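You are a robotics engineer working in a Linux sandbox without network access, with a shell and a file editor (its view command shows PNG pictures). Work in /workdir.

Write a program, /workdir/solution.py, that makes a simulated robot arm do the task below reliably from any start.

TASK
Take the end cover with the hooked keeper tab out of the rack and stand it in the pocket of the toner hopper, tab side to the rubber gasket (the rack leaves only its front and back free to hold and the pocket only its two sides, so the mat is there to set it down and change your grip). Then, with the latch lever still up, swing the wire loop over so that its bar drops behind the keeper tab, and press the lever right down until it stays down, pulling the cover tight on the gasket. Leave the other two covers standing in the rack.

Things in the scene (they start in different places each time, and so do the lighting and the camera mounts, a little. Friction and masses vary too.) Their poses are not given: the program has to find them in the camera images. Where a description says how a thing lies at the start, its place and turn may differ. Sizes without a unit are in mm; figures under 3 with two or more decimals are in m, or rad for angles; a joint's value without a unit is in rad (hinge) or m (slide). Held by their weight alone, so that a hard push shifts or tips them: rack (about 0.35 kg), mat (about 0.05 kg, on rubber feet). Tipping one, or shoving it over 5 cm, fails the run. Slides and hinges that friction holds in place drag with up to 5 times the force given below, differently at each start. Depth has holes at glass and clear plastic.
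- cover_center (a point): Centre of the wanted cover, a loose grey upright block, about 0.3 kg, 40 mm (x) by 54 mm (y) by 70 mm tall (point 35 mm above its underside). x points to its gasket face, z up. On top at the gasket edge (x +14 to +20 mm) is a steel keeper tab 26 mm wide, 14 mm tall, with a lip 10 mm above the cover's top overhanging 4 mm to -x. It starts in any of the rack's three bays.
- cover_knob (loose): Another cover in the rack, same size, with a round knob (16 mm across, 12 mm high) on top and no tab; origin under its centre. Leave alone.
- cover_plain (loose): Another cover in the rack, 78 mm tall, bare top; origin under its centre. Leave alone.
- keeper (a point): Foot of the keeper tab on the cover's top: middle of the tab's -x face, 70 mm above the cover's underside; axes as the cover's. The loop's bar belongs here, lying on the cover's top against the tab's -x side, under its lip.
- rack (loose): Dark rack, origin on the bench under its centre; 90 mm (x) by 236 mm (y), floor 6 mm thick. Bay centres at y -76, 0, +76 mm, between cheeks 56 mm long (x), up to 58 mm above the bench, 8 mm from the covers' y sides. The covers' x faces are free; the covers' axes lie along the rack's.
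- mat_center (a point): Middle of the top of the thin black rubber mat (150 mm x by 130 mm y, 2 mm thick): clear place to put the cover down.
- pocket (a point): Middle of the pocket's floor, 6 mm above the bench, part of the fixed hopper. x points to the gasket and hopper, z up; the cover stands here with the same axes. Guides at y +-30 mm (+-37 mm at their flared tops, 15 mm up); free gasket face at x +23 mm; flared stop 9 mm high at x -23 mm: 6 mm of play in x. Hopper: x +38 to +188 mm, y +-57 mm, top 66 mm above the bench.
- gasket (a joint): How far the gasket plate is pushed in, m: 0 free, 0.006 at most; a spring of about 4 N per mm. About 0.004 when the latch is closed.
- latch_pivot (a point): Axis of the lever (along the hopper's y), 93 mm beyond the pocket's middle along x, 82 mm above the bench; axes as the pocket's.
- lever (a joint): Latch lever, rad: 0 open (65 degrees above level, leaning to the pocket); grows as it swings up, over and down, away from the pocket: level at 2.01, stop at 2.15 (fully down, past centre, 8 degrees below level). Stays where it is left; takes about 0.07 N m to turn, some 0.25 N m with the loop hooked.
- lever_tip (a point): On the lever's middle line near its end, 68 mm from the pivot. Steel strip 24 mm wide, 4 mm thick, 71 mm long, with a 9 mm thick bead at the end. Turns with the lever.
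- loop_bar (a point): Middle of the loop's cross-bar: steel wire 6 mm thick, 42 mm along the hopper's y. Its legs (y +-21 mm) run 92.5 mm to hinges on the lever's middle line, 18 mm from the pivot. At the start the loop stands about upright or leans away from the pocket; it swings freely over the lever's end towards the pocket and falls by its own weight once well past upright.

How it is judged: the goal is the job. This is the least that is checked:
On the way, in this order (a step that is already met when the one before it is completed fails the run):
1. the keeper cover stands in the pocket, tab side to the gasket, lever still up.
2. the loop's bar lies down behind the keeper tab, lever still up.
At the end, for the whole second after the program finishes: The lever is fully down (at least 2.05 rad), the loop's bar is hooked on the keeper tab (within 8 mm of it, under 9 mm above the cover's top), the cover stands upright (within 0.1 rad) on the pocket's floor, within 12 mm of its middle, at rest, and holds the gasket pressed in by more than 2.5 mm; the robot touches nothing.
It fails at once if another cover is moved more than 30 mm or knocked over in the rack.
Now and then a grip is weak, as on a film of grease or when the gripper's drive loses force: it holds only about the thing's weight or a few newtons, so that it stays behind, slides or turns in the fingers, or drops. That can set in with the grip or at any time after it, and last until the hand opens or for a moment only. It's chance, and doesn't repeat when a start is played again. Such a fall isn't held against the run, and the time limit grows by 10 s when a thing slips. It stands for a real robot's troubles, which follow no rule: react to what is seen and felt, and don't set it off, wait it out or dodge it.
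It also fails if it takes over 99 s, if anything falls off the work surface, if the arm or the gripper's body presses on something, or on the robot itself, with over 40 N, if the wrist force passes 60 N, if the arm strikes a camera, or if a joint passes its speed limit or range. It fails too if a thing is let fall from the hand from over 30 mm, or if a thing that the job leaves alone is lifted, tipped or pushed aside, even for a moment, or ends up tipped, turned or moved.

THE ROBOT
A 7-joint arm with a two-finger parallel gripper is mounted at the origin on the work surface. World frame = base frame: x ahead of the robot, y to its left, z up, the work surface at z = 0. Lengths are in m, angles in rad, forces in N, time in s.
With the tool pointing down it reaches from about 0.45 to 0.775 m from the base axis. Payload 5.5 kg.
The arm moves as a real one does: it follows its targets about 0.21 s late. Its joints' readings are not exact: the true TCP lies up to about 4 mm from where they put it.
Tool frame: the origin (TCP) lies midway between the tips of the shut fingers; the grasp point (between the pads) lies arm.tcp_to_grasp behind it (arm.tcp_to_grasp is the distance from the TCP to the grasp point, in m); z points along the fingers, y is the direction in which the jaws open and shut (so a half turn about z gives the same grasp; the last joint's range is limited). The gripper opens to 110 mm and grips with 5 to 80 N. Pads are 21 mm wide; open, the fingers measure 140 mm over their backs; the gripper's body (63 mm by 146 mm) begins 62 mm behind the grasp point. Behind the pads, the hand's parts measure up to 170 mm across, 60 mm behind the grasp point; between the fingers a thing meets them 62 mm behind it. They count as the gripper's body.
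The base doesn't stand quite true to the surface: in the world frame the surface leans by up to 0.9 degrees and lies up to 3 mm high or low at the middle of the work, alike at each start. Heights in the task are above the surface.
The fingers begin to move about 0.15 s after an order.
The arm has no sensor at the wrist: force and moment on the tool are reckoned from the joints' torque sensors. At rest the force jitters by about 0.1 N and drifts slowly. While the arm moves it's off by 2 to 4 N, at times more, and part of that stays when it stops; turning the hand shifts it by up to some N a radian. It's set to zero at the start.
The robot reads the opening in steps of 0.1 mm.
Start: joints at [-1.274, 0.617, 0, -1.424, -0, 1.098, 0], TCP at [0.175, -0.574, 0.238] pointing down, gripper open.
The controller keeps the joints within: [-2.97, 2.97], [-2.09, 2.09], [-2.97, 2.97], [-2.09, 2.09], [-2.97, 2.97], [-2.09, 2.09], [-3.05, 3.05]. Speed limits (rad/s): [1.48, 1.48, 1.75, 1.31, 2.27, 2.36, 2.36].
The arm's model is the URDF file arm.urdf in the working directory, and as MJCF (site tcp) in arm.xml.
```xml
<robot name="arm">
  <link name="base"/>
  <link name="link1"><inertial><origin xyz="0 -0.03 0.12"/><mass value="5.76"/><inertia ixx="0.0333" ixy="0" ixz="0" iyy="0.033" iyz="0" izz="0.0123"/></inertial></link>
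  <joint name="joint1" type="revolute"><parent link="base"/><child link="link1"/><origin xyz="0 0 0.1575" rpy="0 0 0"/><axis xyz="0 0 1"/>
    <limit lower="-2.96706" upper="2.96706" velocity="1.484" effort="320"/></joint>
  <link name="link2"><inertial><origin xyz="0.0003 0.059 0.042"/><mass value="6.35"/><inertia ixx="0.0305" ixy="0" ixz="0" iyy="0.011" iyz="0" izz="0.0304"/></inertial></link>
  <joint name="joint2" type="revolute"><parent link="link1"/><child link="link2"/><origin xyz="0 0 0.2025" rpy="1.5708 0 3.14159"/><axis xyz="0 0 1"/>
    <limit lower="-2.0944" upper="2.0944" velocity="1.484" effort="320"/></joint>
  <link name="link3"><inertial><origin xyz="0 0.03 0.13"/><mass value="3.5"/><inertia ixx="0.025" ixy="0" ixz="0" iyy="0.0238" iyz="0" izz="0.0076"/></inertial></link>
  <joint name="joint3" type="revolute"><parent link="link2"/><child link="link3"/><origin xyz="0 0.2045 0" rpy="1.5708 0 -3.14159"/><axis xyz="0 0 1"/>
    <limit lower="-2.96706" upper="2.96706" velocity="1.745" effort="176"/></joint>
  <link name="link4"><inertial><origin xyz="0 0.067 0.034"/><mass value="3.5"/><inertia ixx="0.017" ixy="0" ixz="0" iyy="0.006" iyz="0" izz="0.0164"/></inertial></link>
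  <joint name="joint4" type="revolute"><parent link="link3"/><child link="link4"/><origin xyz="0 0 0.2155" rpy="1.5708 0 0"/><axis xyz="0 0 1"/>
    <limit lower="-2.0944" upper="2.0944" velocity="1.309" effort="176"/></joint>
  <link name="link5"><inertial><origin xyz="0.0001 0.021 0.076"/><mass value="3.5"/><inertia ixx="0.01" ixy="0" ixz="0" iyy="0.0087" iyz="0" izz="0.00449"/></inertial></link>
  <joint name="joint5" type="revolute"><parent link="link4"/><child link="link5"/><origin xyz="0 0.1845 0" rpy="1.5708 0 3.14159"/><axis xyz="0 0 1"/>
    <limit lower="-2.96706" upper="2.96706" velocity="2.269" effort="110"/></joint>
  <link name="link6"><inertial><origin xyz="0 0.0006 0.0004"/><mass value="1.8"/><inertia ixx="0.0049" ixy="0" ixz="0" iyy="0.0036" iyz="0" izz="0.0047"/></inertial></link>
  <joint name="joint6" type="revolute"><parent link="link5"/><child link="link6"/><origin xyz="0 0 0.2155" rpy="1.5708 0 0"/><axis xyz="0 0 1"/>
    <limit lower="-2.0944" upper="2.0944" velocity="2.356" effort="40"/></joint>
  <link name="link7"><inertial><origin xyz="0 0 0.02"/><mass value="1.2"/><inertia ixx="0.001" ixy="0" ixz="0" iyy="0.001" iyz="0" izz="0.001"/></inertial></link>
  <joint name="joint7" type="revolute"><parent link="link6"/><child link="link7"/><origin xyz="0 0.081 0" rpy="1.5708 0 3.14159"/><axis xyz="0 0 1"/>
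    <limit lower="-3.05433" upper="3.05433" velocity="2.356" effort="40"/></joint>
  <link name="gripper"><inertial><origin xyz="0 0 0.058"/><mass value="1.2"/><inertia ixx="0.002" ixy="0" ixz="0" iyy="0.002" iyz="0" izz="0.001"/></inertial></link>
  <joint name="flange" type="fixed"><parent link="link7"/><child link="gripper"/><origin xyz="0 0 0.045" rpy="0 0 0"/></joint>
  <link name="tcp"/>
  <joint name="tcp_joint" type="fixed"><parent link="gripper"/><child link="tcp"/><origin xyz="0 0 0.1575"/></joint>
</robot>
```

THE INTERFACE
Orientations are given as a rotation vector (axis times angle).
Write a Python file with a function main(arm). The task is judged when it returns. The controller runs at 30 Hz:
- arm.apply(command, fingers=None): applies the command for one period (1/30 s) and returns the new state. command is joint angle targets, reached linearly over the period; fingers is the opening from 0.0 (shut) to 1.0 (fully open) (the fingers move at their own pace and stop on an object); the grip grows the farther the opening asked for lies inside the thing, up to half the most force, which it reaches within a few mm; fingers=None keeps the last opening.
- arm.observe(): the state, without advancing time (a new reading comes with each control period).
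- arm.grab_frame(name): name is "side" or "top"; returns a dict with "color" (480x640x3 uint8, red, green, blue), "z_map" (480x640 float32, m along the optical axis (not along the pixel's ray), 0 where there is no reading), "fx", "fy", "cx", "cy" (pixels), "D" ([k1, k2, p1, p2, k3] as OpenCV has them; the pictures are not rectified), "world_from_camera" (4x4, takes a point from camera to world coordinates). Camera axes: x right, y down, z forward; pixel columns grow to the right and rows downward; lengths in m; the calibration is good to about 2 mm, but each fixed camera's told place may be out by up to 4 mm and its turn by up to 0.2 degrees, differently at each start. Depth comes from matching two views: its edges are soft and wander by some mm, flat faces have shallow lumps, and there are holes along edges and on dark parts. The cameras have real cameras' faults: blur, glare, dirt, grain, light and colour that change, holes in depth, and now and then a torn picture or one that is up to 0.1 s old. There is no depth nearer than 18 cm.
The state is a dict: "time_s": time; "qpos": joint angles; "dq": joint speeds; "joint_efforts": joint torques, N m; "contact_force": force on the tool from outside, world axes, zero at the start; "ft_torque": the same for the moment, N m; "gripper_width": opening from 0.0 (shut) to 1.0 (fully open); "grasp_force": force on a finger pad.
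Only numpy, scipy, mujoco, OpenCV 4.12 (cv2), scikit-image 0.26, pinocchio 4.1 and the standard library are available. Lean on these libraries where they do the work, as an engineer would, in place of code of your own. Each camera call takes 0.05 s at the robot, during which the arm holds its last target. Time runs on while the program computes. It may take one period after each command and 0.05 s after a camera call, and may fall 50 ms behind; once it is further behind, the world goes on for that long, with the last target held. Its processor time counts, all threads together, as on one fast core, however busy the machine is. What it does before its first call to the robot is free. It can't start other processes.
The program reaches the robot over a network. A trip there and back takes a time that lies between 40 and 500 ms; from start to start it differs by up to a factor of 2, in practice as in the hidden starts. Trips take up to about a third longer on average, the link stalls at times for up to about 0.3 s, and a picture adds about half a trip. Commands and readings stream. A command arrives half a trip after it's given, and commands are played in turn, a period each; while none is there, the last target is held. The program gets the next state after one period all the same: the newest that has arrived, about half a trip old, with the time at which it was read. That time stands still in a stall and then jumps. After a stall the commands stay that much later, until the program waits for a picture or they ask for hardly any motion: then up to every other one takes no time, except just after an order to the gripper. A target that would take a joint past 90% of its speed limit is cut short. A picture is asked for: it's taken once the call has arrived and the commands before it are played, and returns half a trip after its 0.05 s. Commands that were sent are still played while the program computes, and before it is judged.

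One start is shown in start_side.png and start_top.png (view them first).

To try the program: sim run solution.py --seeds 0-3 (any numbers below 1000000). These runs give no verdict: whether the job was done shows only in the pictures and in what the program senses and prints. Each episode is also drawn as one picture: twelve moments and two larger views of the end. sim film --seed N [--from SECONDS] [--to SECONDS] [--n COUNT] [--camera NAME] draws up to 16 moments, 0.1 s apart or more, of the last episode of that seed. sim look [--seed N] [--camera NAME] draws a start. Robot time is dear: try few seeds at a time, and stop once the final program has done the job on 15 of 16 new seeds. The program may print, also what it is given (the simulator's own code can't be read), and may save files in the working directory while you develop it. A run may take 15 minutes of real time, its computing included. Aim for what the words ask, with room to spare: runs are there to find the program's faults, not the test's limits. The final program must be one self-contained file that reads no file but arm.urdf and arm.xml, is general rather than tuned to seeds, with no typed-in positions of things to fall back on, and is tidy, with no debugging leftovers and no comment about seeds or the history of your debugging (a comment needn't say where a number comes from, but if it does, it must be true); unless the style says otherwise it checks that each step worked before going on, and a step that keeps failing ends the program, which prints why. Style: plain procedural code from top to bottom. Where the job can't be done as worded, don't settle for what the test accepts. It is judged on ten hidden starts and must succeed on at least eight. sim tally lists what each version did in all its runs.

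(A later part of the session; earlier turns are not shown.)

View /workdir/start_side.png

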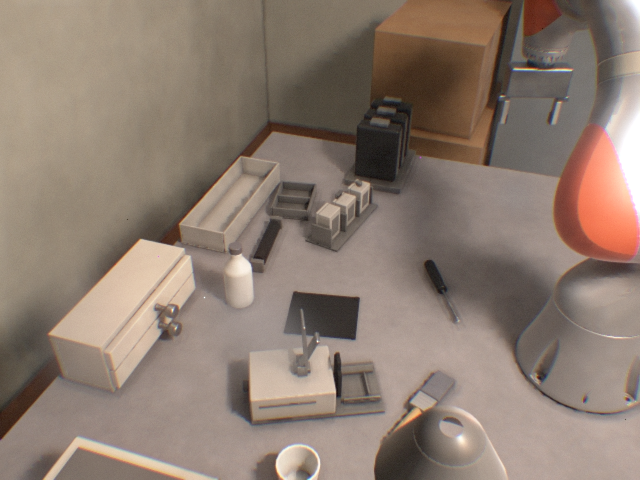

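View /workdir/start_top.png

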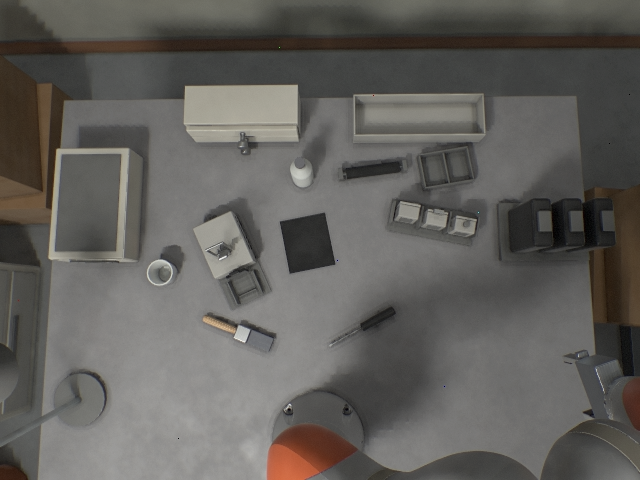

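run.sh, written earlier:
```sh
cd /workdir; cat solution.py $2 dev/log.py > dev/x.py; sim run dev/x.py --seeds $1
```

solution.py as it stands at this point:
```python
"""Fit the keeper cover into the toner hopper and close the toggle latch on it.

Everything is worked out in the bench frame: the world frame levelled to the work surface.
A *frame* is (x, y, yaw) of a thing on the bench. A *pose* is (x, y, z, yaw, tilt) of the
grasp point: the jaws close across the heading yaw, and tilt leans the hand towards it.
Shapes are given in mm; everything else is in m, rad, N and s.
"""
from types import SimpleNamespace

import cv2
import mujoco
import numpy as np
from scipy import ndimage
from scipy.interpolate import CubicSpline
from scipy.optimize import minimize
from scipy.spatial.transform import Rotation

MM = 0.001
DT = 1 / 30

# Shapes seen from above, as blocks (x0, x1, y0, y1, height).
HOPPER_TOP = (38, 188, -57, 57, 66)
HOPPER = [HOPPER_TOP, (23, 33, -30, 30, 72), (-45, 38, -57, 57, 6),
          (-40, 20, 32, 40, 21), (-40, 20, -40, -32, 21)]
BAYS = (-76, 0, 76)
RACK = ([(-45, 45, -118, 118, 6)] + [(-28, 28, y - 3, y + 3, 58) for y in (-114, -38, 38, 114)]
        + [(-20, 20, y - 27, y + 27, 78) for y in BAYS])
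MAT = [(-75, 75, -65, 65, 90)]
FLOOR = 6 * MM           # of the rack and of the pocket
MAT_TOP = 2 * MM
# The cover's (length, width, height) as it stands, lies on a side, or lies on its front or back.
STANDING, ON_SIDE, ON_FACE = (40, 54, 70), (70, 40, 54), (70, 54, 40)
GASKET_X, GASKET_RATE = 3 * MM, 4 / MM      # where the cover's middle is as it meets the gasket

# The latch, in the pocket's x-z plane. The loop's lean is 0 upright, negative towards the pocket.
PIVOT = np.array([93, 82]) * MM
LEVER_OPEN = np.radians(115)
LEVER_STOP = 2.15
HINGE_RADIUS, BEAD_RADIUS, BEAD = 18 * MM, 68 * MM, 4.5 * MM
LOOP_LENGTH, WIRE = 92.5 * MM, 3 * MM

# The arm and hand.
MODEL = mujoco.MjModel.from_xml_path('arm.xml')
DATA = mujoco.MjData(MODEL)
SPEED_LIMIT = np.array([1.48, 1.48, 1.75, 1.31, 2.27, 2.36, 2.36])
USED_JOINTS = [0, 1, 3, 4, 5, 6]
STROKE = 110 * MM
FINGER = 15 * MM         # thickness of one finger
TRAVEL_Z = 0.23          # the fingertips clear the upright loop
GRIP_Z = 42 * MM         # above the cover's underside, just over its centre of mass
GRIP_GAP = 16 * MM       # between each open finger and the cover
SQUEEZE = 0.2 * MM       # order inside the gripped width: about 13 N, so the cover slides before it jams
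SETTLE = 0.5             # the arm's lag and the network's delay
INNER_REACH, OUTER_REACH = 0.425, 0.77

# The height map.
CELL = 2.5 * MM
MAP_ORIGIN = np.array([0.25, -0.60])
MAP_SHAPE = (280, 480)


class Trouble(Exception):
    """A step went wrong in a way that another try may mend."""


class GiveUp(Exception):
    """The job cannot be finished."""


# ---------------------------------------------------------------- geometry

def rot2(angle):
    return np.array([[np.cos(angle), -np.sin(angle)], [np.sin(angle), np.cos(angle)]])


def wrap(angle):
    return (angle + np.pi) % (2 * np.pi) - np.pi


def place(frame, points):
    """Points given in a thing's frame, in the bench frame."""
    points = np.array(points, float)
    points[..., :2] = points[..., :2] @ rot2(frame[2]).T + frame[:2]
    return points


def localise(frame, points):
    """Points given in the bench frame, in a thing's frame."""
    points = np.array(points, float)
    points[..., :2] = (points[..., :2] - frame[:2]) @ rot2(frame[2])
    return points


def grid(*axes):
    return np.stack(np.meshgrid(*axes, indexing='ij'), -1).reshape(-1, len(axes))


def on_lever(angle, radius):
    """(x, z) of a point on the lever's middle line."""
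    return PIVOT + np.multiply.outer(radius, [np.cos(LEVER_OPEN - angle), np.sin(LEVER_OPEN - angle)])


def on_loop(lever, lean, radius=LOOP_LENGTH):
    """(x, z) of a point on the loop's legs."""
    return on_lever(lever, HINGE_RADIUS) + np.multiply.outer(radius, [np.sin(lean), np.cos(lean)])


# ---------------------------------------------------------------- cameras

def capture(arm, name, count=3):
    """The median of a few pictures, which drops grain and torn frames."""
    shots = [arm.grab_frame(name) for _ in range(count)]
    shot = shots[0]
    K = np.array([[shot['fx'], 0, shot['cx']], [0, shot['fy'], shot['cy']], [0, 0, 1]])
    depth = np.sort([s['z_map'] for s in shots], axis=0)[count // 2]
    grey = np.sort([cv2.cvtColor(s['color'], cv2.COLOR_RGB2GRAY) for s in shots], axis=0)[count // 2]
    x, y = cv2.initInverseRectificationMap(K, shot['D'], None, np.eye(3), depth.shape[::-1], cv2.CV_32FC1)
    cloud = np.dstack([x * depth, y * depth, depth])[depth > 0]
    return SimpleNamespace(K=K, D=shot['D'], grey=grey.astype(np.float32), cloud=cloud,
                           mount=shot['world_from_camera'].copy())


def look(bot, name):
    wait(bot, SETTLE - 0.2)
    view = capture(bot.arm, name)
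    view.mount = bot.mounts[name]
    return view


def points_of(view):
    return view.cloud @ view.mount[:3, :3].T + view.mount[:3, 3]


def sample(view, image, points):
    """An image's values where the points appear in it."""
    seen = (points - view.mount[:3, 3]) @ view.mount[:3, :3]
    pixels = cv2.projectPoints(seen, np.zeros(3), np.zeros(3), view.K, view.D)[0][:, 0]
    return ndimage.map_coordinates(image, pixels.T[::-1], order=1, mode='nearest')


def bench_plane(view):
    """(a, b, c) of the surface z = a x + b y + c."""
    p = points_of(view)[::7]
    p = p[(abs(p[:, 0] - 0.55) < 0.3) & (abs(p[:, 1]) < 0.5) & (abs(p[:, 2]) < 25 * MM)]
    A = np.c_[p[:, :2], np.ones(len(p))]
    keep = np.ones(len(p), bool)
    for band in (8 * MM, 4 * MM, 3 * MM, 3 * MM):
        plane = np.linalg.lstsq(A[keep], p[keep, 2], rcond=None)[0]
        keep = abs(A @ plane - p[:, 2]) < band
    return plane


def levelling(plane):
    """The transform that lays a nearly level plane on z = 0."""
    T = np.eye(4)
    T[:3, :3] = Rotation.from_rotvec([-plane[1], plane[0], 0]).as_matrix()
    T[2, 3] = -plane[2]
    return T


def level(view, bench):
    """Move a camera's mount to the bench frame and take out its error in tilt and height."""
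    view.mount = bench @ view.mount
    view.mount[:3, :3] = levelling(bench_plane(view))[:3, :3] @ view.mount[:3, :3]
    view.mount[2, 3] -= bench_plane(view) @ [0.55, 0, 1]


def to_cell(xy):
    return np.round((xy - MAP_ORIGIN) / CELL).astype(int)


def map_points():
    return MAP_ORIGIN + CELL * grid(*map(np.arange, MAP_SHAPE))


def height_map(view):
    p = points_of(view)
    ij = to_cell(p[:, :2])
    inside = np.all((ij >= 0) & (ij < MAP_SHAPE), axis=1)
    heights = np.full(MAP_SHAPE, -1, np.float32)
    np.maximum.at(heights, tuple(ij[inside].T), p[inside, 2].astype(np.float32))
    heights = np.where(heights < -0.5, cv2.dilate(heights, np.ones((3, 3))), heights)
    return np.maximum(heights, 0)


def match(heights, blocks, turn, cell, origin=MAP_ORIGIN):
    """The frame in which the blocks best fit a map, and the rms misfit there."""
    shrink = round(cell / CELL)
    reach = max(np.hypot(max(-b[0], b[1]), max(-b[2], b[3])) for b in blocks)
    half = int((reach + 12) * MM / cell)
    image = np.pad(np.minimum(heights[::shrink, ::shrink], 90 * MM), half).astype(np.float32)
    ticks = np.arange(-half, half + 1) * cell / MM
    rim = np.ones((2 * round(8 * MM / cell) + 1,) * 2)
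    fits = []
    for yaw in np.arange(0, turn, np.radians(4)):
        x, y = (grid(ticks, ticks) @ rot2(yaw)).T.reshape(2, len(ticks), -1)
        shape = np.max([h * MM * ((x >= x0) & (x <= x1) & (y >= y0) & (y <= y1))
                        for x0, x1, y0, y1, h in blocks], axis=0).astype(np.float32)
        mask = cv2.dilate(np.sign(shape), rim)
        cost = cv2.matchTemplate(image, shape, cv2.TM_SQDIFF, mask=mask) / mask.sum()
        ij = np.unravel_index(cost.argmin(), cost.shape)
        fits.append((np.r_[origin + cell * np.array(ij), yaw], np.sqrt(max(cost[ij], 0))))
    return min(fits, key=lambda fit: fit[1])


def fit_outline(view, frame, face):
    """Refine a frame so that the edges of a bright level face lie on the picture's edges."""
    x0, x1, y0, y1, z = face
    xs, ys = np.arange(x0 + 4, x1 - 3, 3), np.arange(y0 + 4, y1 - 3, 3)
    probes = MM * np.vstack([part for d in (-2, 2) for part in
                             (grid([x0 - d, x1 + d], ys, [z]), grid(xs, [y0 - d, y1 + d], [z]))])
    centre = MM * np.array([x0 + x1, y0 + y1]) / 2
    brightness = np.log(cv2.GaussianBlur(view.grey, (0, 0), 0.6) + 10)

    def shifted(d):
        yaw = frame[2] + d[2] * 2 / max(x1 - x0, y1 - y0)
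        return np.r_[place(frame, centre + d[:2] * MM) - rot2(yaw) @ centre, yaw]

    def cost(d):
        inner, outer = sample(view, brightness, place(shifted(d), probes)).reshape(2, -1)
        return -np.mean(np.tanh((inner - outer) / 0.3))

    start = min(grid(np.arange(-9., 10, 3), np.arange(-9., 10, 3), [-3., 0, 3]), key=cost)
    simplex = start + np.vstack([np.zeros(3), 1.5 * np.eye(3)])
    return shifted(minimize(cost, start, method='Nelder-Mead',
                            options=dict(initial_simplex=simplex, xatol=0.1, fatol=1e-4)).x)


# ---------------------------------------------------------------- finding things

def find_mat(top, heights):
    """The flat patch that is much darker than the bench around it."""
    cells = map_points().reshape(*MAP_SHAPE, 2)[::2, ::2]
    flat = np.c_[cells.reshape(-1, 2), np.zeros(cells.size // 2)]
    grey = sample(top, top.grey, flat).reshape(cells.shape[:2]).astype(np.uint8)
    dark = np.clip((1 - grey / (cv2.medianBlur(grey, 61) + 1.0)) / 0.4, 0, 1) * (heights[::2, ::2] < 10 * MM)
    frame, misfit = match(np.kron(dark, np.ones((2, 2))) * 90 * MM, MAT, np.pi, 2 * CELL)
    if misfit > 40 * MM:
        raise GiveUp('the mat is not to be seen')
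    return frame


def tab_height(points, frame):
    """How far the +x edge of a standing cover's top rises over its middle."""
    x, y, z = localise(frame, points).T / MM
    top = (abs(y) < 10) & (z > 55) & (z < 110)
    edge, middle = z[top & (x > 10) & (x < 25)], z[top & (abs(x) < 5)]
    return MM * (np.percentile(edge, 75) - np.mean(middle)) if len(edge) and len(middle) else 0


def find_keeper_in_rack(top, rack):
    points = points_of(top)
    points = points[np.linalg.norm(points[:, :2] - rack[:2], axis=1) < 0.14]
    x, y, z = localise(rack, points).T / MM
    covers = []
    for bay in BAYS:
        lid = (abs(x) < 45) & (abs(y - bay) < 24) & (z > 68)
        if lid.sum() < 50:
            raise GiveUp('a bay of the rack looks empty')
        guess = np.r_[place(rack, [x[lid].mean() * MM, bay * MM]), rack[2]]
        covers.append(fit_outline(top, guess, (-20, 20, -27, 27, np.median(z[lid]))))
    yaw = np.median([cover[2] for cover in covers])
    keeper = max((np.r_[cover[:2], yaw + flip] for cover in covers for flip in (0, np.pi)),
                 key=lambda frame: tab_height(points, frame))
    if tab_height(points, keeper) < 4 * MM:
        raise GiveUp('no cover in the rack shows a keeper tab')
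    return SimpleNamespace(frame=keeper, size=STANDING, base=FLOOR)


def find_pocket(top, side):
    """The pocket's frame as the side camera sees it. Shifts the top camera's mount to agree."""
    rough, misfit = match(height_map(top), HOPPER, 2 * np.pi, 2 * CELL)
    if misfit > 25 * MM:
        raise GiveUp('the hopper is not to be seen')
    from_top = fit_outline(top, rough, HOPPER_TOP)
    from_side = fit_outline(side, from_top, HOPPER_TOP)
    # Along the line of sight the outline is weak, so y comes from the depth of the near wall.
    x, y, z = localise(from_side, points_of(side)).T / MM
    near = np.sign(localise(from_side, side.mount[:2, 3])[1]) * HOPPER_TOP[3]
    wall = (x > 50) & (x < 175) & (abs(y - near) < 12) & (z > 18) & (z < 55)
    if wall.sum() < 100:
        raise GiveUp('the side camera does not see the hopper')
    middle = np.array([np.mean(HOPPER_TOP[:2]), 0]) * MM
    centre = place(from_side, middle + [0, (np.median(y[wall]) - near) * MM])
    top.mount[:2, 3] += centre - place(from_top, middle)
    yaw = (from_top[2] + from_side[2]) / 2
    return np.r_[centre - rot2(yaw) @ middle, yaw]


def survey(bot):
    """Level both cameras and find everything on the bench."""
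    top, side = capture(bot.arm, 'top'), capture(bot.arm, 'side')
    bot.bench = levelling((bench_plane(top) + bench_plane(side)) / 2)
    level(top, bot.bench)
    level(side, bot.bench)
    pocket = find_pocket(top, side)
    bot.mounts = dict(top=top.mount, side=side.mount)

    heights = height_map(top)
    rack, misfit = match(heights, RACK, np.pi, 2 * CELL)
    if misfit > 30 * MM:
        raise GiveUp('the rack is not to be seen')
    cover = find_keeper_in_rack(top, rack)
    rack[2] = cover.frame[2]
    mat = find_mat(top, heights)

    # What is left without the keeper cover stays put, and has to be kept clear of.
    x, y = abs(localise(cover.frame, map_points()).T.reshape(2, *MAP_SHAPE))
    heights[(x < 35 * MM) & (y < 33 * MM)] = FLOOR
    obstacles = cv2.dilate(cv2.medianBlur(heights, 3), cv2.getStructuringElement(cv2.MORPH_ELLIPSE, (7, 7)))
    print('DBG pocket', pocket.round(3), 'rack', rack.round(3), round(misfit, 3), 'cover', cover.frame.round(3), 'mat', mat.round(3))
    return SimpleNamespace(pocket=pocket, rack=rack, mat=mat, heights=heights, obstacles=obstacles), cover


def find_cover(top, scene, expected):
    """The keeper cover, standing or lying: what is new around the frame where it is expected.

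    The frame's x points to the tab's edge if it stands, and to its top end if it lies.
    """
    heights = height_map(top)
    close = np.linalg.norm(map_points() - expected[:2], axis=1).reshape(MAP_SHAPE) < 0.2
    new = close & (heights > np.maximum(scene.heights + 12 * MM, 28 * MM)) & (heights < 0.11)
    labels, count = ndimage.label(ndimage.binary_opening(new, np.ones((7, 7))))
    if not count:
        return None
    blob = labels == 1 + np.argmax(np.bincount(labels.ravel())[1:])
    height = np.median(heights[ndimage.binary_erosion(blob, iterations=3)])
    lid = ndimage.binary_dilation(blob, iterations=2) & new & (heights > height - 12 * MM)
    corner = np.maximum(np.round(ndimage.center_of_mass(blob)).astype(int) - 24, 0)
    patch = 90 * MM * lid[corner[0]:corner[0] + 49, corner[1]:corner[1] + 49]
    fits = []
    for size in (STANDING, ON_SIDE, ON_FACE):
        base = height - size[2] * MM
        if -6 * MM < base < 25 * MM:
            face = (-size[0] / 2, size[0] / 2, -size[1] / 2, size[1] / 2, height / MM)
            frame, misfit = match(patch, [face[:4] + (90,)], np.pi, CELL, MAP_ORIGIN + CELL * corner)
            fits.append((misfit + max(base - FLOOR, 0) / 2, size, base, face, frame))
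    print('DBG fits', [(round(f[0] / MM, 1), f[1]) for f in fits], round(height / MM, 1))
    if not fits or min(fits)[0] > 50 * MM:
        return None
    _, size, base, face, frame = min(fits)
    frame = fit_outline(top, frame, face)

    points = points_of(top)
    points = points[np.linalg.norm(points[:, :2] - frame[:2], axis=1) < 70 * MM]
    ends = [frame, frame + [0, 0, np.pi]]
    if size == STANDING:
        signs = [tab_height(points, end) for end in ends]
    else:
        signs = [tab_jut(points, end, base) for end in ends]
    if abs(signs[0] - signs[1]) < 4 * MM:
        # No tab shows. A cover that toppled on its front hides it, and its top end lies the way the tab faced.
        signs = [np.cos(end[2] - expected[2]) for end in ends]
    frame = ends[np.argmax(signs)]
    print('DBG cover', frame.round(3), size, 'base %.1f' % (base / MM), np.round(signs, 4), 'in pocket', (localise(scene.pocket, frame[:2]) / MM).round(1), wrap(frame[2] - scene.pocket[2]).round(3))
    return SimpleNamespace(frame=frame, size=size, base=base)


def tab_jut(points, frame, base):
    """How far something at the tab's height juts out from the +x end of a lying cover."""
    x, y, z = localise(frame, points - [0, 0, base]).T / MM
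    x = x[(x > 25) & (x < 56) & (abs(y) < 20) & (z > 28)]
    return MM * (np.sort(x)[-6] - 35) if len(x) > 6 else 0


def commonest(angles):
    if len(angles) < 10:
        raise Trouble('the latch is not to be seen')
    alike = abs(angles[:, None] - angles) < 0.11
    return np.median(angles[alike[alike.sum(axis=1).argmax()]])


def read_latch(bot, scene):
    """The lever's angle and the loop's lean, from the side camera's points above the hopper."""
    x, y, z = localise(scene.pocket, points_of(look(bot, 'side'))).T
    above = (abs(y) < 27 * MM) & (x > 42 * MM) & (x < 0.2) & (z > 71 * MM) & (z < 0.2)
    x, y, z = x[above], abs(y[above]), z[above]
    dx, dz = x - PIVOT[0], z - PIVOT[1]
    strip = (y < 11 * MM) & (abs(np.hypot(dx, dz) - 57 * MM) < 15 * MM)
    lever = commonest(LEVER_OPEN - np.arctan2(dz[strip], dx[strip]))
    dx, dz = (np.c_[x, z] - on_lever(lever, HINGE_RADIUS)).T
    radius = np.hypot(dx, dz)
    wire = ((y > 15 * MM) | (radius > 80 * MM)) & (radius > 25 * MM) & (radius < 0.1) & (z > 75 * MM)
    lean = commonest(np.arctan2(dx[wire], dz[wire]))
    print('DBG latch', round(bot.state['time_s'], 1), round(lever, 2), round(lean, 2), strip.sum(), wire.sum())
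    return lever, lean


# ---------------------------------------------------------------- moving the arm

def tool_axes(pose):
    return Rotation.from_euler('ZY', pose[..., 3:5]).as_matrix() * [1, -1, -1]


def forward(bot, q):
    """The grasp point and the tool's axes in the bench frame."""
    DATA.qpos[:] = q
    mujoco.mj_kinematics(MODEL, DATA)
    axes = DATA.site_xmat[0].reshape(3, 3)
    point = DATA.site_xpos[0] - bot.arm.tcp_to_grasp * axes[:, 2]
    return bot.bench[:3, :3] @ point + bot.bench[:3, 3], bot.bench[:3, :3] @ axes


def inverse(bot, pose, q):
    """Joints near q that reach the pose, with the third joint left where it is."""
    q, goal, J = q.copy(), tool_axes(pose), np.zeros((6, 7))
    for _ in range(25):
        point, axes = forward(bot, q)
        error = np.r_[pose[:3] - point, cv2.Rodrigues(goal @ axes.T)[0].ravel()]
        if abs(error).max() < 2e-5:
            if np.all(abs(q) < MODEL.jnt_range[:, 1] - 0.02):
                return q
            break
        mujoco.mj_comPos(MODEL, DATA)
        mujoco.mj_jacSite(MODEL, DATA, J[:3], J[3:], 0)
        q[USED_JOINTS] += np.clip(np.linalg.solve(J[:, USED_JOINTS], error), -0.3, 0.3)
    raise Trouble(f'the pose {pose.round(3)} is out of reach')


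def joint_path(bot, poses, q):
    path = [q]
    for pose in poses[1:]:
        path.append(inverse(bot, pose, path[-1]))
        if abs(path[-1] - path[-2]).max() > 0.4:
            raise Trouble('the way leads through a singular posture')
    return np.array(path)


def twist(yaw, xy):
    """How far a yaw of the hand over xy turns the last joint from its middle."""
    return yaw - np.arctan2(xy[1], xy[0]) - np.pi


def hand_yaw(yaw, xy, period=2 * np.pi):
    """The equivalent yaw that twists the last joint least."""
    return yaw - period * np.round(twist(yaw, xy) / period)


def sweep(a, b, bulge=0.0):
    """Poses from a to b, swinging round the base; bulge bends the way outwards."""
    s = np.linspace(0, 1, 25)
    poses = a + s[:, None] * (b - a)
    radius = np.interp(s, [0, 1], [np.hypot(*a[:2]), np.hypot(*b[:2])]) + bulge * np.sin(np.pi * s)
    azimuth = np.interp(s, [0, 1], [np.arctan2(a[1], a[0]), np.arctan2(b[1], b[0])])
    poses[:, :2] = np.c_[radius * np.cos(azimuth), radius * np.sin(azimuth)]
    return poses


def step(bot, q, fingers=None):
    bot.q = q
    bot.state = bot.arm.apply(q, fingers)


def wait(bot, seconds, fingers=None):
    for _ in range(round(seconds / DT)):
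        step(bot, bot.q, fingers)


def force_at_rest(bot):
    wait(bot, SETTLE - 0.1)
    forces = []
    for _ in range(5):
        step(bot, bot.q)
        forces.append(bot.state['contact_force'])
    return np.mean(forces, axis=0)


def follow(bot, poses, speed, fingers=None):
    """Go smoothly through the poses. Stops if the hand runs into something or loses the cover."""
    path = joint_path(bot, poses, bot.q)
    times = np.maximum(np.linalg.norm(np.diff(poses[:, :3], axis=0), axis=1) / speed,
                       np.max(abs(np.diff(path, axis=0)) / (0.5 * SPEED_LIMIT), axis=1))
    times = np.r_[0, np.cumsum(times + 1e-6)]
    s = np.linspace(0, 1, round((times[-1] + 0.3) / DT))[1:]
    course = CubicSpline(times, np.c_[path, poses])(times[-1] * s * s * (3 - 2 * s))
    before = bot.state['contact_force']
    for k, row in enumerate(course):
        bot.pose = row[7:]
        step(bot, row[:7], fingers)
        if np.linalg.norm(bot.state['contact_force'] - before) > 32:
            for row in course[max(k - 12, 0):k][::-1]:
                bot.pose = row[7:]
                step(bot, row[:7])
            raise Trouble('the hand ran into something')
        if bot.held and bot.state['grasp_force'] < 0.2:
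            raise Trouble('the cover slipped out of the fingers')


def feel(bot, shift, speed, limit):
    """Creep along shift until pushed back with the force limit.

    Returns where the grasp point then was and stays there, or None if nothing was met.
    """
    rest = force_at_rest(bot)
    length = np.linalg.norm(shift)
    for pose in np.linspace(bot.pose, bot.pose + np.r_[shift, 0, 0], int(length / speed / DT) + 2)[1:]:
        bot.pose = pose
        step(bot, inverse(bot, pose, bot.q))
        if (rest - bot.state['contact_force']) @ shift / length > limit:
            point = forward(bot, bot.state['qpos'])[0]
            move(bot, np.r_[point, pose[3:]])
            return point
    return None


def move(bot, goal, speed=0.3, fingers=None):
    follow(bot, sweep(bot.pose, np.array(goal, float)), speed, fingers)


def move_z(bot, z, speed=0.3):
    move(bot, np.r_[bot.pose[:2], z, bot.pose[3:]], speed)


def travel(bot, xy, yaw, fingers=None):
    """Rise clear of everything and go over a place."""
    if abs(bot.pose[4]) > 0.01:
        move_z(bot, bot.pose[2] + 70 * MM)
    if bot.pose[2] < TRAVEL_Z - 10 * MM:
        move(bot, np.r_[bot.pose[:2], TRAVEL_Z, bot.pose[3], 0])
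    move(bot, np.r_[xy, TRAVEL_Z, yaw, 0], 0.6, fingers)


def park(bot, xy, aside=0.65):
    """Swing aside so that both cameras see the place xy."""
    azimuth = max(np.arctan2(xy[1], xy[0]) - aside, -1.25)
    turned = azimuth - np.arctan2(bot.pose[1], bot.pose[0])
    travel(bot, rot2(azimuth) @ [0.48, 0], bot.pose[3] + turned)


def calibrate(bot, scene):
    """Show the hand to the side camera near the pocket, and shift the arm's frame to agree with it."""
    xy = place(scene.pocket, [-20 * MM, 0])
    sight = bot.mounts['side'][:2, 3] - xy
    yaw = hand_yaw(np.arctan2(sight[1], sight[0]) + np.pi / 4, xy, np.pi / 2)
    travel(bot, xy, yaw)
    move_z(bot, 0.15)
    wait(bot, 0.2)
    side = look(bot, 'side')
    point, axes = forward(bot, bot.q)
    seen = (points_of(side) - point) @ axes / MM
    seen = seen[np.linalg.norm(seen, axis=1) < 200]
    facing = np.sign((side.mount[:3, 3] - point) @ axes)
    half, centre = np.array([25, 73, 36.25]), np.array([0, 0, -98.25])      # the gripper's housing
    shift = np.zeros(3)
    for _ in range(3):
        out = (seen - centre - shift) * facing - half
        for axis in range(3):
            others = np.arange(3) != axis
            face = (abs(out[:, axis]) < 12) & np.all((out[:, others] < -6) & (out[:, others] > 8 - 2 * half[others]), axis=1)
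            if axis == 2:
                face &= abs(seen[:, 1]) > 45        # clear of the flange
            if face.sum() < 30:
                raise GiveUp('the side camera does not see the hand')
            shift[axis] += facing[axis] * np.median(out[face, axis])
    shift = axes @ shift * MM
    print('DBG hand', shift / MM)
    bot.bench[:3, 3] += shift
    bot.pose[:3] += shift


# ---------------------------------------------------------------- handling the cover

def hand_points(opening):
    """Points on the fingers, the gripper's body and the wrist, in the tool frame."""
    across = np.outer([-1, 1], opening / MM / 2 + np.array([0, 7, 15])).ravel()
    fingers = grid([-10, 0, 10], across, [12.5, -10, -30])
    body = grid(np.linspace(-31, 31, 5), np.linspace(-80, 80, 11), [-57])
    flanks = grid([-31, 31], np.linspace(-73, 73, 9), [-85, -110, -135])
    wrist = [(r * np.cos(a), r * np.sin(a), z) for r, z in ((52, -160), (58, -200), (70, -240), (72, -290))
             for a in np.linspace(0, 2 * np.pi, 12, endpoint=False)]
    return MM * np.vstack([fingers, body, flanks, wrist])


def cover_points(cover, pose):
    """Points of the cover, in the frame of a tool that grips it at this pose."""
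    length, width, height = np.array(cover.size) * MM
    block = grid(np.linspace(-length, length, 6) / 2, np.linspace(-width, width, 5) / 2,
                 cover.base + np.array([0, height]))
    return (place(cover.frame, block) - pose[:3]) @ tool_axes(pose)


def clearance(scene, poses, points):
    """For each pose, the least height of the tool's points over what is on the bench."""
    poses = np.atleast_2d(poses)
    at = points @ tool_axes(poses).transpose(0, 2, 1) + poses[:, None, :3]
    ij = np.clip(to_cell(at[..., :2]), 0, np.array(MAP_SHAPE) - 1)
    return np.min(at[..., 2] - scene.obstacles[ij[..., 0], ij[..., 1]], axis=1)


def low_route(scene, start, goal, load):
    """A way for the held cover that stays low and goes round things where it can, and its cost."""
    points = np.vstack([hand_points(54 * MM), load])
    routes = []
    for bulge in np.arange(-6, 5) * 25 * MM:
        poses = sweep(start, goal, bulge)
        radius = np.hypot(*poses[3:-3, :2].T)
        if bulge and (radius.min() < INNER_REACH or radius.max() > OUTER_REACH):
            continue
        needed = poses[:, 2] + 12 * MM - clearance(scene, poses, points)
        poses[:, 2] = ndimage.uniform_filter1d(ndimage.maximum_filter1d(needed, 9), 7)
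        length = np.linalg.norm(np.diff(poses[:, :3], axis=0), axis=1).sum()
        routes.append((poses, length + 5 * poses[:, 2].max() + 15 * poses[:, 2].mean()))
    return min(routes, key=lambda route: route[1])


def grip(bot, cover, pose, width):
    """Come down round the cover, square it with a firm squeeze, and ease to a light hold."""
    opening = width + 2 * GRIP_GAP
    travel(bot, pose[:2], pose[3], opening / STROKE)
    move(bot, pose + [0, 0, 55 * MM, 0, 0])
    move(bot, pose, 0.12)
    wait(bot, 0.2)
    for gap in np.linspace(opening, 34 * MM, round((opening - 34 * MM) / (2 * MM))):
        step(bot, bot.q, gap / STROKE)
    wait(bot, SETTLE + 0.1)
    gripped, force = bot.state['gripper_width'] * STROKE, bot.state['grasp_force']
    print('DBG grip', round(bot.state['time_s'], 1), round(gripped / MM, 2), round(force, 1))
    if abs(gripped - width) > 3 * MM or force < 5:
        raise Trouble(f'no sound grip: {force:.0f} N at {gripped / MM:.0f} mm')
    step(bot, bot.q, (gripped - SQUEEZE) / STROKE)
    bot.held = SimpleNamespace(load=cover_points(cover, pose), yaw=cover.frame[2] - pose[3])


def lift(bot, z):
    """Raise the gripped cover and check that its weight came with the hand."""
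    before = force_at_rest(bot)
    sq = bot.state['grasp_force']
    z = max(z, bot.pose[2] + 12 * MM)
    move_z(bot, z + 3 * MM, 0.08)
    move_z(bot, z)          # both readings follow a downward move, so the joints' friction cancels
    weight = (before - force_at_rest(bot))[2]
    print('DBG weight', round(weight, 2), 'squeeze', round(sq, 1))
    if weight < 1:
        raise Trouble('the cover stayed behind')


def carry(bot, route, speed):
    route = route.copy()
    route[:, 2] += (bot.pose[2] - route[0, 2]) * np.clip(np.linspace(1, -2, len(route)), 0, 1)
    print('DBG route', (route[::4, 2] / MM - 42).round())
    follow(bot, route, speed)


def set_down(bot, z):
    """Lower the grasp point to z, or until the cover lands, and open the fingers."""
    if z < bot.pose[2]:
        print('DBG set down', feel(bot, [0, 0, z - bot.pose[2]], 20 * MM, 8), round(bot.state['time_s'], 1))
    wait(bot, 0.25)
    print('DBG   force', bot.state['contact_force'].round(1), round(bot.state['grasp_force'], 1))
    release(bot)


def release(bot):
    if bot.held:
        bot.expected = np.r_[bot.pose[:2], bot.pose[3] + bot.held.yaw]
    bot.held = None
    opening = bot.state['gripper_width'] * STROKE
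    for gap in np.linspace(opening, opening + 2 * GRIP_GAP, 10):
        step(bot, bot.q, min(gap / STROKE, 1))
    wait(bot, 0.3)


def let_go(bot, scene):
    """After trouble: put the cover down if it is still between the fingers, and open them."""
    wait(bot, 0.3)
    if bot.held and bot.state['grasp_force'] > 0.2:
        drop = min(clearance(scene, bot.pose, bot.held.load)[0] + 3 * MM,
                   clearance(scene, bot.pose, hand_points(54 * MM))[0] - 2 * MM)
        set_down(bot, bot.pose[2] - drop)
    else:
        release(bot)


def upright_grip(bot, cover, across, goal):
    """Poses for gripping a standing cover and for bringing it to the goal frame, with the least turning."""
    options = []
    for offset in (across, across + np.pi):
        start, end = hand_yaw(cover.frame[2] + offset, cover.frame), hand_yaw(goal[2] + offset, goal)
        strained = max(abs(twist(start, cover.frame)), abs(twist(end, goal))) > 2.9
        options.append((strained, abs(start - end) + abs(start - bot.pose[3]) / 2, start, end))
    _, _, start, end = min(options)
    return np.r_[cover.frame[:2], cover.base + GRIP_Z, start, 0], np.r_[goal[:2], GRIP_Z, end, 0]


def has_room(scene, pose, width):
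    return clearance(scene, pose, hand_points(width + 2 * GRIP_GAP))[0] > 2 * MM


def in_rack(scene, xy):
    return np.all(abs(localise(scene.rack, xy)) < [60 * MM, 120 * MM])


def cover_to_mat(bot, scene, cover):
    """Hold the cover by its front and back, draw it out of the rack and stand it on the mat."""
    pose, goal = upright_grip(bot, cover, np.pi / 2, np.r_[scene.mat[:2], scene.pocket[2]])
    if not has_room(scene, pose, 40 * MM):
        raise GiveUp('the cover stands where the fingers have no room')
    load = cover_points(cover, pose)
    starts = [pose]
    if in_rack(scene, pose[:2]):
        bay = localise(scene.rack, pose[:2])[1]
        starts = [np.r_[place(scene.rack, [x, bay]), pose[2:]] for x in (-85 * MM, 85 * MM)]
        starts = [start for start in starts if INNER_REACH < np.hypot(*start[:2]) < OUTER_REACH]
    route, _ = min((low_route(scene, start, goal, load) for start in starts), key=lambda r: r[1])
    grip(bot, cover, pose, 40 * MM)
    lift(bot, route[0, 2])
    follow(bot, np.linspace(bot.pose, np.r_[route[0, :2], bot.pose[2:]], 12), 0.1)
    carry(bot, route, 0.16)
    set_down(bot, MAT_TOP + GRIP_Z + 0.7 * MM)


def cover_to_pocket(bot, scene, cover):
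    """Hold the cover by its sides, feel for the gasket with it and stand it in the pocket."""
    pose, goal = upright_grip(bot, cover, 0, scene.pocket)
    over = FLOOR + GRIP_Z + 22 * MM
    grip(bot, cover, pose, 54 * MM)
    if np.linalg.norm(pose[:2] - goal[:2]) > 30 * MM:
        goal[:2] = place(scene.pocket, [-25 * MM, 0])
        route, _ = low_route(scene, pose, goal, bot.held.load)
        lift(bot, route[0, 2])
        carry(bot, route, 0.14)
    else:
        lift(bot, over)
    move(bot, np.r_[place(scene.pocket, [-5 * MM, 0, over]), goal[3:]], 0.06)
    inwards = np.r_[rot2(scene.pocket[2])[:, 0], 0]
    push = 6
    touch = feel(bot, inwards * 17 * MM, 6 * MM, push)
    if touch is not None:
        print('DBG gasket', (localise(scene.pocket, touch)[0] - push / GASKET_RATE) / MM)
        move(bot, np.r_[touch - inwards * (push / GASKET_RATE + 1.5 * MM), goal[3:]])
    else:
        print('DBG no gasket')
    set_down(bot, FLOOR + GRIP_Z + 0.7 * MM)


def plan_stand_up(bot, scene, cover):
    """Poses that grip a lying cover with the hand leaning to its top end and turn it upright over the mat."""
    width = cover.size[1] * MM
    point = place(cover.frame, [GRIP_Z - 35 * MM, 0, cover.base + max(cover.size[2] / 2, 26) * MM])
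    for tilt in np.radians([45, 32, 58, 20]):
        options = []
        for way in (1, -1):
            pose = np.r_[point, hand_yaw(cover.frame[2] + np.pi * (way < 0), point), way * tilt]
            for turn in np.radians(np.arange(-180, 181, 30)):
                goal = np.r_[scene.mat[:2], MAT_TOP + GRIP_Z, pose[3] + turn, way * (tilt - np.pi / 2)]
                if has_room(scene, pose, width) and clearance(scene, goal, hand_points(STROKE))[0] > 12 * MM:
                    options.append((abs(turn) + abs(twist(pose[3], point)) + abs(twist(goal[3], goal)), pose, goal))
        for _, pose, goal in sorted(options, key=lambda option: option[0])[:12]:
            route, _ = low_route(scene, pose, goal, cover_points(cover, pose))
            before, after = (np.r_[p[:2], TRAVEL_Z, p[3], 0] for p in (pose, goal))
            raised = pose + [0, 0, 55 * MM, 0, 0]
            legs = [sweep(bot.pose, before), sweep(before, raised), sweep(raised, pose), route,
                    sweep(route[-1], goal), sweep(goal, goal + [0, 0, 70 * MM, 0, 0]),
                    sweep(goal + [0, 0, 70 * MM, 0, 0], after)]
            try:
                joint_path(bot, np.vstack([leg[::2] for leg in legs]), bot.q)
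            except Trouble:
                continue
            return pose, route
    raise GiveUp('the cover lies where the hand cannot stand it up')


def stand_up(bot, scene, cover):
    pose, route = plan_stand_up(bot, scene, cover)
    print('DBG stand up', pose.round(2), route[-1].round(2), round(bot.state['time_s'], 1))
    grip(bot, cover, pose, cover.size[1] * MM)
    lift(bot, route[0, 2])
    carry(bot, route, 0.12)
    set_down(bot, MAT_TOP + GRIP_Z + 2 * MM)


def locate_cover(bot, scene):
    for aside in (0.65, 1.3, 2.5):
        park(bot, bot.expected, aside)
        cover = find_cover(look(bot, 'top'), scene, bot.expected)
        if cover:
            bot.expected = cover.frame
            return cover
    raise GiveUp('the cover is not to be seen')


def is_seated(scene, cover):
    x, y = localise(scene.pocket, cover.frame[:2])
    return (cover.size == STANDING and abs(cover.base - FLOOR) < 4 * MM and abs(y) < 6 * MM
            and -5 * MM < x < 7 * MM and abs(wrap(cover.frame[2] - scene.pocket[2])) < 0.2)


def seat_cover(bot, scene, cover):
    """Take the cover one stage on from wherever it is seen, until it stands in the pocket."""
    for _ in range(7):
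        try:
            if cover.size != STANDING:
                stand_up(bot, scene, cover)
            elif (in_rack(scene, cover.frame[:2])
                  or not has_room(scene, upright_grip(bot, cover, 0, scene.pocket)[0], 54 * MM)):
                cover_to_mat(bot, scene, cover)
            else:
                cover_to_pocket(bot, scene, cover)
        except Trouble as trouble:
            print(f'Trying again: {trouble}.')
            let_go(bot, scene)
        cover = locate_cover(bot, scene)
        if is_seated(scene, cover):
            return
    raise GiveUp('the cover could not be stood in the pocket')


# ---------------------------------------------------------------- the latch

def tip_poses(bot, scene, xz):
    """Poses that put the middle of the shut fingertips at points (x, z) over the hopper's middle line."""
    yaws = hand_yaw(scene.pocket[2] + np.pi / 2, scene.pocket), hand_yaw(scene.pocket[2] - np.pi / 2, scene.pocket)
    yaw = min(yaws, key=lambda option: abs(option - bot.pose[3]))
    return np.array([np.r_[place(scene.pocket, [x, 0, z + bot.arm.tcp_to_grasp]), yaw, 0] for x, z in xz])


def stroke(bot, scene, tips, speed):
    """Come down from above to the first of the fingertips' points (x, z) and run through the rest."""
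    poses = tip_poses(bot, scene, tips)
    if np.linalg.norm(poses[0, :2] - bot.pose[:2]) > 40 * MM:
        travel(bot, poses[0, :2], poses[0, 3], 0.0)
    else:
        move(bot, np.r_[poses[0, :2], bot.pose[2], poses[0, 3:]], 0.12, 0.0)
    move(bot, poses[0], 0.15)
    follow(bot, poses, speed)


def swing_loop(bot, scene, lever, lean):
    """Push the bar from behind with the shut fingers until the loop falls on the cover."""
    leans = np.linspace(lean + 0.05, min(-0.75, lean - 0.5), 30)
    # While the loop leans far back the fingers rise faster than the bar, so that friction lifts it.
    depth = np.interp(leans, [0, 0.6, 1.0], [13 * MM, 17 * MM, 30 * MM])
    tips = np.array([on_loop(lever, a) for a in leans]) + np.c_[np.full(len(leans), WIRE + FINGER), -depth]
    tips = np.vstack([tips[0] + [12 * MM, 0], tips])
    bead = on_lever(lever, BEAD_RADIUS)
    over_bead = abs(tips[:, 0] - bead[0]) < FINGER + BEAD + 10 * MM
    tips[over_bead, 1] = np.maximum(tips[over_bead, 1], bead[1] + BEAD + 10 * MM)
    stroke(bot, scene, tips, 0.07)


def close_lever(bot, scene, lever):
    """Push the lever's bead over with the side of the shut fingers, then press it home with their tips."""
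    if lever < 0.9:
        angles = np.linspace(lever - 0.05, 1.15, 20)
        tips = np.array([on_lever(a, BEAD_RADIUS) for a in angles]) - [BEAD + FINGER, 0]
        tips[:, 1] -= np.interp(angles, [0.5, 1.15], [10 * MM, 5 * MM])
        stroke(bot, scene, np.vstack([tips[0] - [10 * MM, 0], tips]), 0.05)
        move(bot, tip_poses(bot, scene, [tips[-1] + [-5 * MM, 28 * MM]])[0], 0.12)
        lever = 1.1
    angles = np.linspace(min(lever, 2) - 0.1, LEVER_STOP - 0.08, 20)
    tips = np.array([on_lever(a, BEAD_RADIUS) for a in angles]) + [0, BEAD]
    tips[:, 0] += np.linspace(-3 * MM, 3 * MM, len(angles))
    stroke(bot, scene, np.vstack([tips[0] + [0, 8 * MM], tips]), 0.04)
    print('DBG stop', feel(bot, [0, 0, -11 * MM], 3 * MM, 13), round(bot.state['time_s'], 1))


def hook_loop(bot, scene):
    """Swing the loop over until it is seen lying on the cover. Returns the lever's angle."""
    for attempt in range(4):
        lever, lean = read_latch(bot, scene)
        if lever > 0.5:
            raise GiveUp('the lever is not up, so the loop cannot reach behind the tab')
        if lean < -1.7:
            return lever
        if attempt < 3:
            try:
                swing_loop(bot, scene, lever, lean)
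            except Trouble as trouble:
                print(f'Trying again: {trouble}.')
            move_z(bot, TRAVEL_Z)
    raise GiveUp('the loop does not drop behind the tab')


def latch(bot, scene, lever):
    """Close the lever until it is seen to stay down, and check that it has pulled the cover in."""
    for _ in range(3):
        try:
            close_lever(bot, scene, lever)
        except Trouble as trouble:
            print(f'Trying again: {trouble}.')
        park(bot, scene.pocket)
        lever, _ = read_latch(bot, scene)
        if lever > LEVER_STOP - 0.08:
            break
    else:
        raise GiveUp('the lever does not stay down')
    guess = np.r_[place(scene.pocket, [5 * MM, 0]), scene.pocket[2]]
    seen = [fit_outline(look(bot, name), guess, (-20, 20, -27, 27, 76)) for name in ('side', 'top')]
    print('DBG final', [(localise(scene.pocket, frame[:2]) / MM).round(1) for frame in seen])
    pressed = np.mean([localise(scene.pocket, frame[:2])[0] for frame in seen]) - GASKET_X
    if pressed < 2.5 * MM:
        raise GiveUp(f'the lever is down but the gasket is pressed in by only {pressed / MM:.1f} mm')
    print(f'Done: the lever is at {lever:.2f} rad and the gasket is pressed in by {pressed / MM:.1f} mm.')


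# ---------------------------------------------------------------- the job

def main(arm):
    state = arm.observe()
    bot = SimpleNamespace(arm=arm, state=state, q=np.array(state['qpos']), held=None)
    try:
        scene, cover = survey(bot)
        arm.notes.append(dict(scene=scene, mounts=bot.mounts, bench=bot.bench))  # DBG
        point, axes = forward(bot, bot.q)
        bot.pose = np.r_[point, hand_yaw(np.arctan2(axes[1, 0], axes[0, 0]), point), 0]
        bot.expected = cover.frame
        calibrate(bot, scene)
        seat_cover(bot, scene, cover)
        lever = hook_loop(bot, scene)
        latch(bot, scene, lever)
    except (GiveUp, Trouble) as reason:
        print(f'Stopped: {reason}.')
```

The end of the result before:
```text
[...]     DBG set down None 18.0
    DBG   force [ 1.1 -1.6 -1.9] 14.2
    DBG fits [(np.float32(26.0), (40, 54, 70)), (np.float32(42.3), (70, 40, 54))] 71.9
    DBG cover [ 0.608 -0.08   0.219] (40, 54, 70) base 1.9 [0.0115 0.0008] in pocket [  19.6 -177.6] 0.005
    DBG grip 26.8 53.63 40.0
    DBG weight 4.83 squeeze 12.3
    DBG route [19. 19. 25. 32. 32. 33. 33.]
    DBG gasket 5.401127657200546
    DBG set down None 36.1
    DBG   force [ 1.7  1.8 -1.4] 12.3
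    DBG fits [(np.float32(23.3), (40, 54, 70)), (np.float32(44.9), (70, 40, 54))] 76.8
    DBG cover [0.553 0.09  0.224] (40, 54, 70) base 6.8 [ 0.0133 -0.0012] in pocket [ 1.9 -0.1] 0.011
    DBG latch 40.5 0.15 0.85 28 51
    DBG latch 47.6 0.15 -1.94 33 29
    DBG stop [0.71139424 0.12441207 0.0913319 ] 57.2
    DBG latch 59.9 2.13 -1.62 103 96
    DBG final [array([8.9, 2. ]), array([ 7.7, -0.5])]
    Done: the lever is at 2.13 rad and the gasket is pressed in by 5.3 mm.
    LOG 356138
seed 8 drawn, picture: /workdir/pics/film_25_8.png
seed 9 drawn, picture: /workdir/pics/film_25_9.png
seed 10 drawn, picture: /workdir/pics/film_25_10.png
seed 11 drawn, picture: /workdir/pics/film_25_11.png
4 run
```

```bash
cd /workdir; python - <<'E'
s=open('solution.py').read()
def rep(a,b):
    global s
    assert a in s,a
    s=s.replace(a,b)
rep("(0.5 * SPEED_LIMIT)","(0.56 * SPEED_LIMIT)")
rep("def move(bot, goal, speed=0.3,","def move(bot, goal, speed=0.45,")
rep("def move_z(bot, z, speed=0.3)","def move_z(bot, z, speed=0.45)")
rep("TRAVEL_Z, yaw, 0], 0.6, fingers)","TRAVEL_Z, yaw, 0], 0.7, fingers)")
rep("[-5 * MM, 0, over]","[-4 * MM, 0, over]"); rep("inwards * 17 * MM, 6 * MM","inwards * 17 * MM, 7 * MM")
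rep('''def read_latch(bot, scene):''','''def read_latch(side, scene):''')
rep("points_of(look(bot, 'side'))).T\n    above","points_of(side)).T\n    above")
rep("print('DBG latch', round(bot.state['time_s'], 1), ","print('DBG latch', ")
rep("lever, lean = read_latch(bot, scene)","lever, lean = read_latch(look(bot, 'side'), scene)")
rep('''        park(bot, scene.pocket)
        lever, _ = read_latch(bot, scene)
''','''        move_z(bot, TRAVEL_Z)
        side = look(bot, 'side')
        lever, _ = read_latch(side, scene)
''')
i=s.index("    seen = [fit_outline(look"); j=s.index("    if pressed < 2.5")
s=s[:i]+'''    cover = fit_outline(side, guess, (-20, 20, -27, 27, 76))
    pressed = localise(scene.pocket, cover[:2])[0] - GASKET_X
'''+s[j:]
open('solution.py','w').write(s)
E
cat > dev/topple.py <<'E'

_carry, _n = carry, [0]
def carry(bot, route, speed):
    _n[0] += 1
    if _n[0] != WHICH: return _carry(bot, route, speed)
    if WHICH == 1: _carry(bot, route, speed)
    print('HARNESS topple', SIGN)
    move(bot, np.r_[bot.pose[:2], 0.065, bot.pose[3], 0]); y = bot.held.yaw
    move(bot, np.r_[bot.pose[:2], 0.056, bot.pose[3], SIGN * 0.75 * (1 if WHICH == 1 else np.sign(np.cos(y)))])
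    wait(bot, .4); wait(bot, 0.8, 0.9)
    raise Trouble('harness')
E
(echo "WHICH,SIGN=1,1"; cat dev/topple.py) > dev/h1.py; (echo "WHICH,SIGN=2,1"; cat dev/topple.py) > dev/h2.py; (echo "WHICH,SIGN=2,-1"; cat dev/topple.py) > dev/h3.py
bash dev/run.sh 12 dev/h1.py; bash dev/run.sh 13 dev/h2.py; bash dev/run.sh 14 dev/h3.py
```

```text
seed 12: ran (41.45 s, 1.82 s of it while the program computed)
  peaks (forces smoothed over 0.04 s; joint_speed as a share of its limit): {'wrist_N': 29.98, 'joint_speed': 0.75}
  printed:
    DBG pocket [0.358 0.342 0.283] rack [ 0.42  -0.22   6.113] 0.019 cover [ 0.402 -0.294  6.113] mat [0.435 0.015 0.209]
    DBG hand [-0.77209106  3.29501463  1.40343197]
    DBG grip 11.4 39.68 40.0
    DBG weight 3.92 squeeze 12.8
    DBG route [18. 18. 18. 19. 19. 20. 20.]
    HARNESS topple 1
    Trying again: harness.
    DBG fits [(np.float32(25.8), (70, 40, 54)), (np.float32(42.5), (70, 54, 40))] 55.6
    DBG cover [ 0.443 -0.013  1.848] (70, 40, 54) base 1.6 [ 0.0057 -0.0057] in pocket [ -17.1 -364.4] 1.565
    DBG stand up [ 0.44 -0.01  0.03  1.85  0.79] [ 0.44  0.02  0.07  1.85 -0.79] 23.3
    DBG grip 30.1 39.68 40.0
    DBG weight 1.67 squeeze 12.6
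    DBG route [15. 21. 26. 26. 26. 24. 23.]
    DBG set down [0.43499762 0.01501485 0.06329071] 35.6
    DBG   force [-0.9  0.3 -1.7] 13.7
    DBG fits [(np.float32(25.5), (70, 54, 40))] 42.2
    DBG cover [ 0.36  -0.003  0.181] (70, 54, 40) base 2.2 [ 0.0116 -0.001 ] in pocket [ -93.4 -331.7] -0.101
    Stopped: the cover lies where the hand cannot stand it up.
    LOG 368735
seed 12 drawn, picture: /workdir/pics/film_26_12.png
1 run
seed 13: ran (86.84 s, 2.4 s of it while the program computed)
  peaks (forces smoothed over 0.04 s; joint_speed as a share of its limit): {'wrist_N': 27.98, 'joint_speed': 0.74}
  printed:
    DBG pocket [0.456 0.278 0.321] rack [ 0.46  -0.135  6.067] 0.019 cover [ 0.463 -0.131  6.067] mat [0.54  0.115 0.419]
    DBG hand [-2.71694926  1.25756473  3.3614174 ]
    DBG grip 10.8 39.68 40.0
    DBG weight 5.53 squeeze 13.5
    DBG route [18. 18. 17. 18. 20. 20. 20.]
    DBG set down None 17.2
    DBG   force [ 7.9  0.8 -2. ] 13.5
    DBG fits [(np.float32(25.0), (40, 54, 70)), (np.float32(43.9), (70, 40, 54))] 73.5
    DBG cover [0.543 0.113 0.303] (40, 54, 70) base 3.5 [ 0.011  -0.0001] in pocket [  29.8 -183.8] -0.017
    DBG grip 25.4 53.63 39.9
    DBG weight 3.93 squeeze 14.7
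    HARNESS topple 1
    Trying again: harness.
    DBG fits [(np.float32(20.6), (70, 54, 40))] 43.9
    DBG cover [0.565 0.125 0.379] (70, 54, 40) base 3.9 [ 0.9971 -0.9971] in pocket [  54.9 -179.1] 0.058
    DBG stand up [ 0.57  0.13  0.03  3.52 -0.79] [0.54 0.12 0.07 5.09 0.79] 34.1
    DBG grip 40.0 53.63 40.0
    DBG weight 4.14 squeeze 13.2
    DBG route [15. 21. 24. 25. 25. 25. 24.]
    DBG set down None 46.5
    DBG   force [10.4 -3.2 -5.8] 13.2
    DBG fits [(np.float32(21.7), (40, 54, 70)), (np.float32(39.8), (70, 40, 54))] 73.1
    DBG cover [0.537 0.126 1.959] (40, 54, 70) base 3.1 [0.0142 0.0013] in pocket [  29.  -169.8] 1.638
    DBG grip 55.1 53.63 39.9
    DBG weight 4.45 squeeze 16.2
    DBG route [22. 22. 26. 32. 34. 34. 34.]
    DBG gasket 6.632970390182084
    DBG set down None 64.4
    DBG   force [ 2.9 -3.4 -2.3] 16.2
    DBG fits [(np.float32(25.6), (40, 54, 70)), (np.float32(42.0), (70, 40, 54))] 77.7
    DBG cover [0.459 0.28  0.301] (40, 54, 70) base 7.7 [0.0132 0.0004] in pocket [3.1 0.7] -0.02
    DBG latch 0.27 0.26 47 142
    DBG latch 0.27 -1.9 50 84
    DBG stop [0.61172575 0.32962917 0.08936095] 83.8
    DBG latch 2.13 -1.59 170 162
    Done: the lever is at 2.13 rad and the gasket is pressed in by 5.7 mm.
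    LOG 382404
seed 13 drawn, picture: /workdir/pics/film_27_13.png
1 run
seed 14: ran (70.03 s, 2.09 s of it while the program computed)
  peaks (forces smoothed over 0.04 s; joint_speed as a share of its limit): {'wrist_N': 24.12, 'joint_speed': 0.74}
  printed:
    DBG pocket [0.398 0.245 0.576] rack [ 0.49  -0.285  0.089] 0.022 cover [ 0.5   -0.359  0.089] mat [0.465 0.005 2.793]
    DBG hand [-2.09158442 -0.41797834  2.33248742]
    DBG grip 10.7 39.68 40.0
    DBG weight 2.85 squeeze 12.6
    DBG route [19. 19. 19. 18. 19. 20. 20.]
    DBG set down None 17.9
    DBG   force [ 0.5  0.8 -3.5] 12.6
    DBG fits [(np.float32(26.0), (40, 54, 70)), (np.float32(44.5), (70, 40, 54))] 71.6
    DBG cover [0.469 0.005 0.58 ] (40, 54, 70) base 1.6 [ 0.0102 -0.0012] in pocket [ -71.  -239.8] 0.004
    DBG grip 26.1 53.63 40.0
    DBG weight 3.21 squeeze 12.3
    HARNESS topple -1
    Trying again: the pose [0.469 0.005 0.062 3.721 0.25 ] is out of reach.
    DBG set down None 30.1
    DBG   force [-0.8  1.8 -3.7] 12.3
    DBG fits [(np.float32(25.4), (40, 54, 70)), (np.float32(43.0), (70, 40, 54))] 71.3
    DBG cover [0.468 0.007 0.584] (40, 54, 70) base 1.3 [ 0.0096 -0.0004] in pocket [ -71.3 -237.5] 0.009
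    DBG grip 37.8 53.63 40.0
    DBG weight 2.45 squeeze 12.3
    DBG route [22. 22. 22. 26. 31. 31. 31.]
    DBG gasket 7.603297024761207
    DBG set down None 47.5
    DBG   force [ 2.1  0.9 -2.6] 12.3
    DBG fits [(np.float32(23.3), (40, 54, 70)), (np.float32(41.8), (70, 40, 54))] 77.3
    DBG cover [0.401 0.248 0.594] (40, 54, 70) base 7.3 [0.0135 0.0002] in pocket [3.8 1.3] 0.018
    DBG latch 0.31 0.97 108 190
    DBG latch 0.32 -1.83 87 72
    DBG stop [0.53555781 0.33396913 0.09131594] 67.2
    DBG latch 2.11 -1.6 195 142
    Done: the lever is at 2.11 rad and the gasket is pressed in by 5.1 mm.
    LOG 379540
seed 14 drawn, picture: /workdir/pics/film_28_14.png
1 run
```

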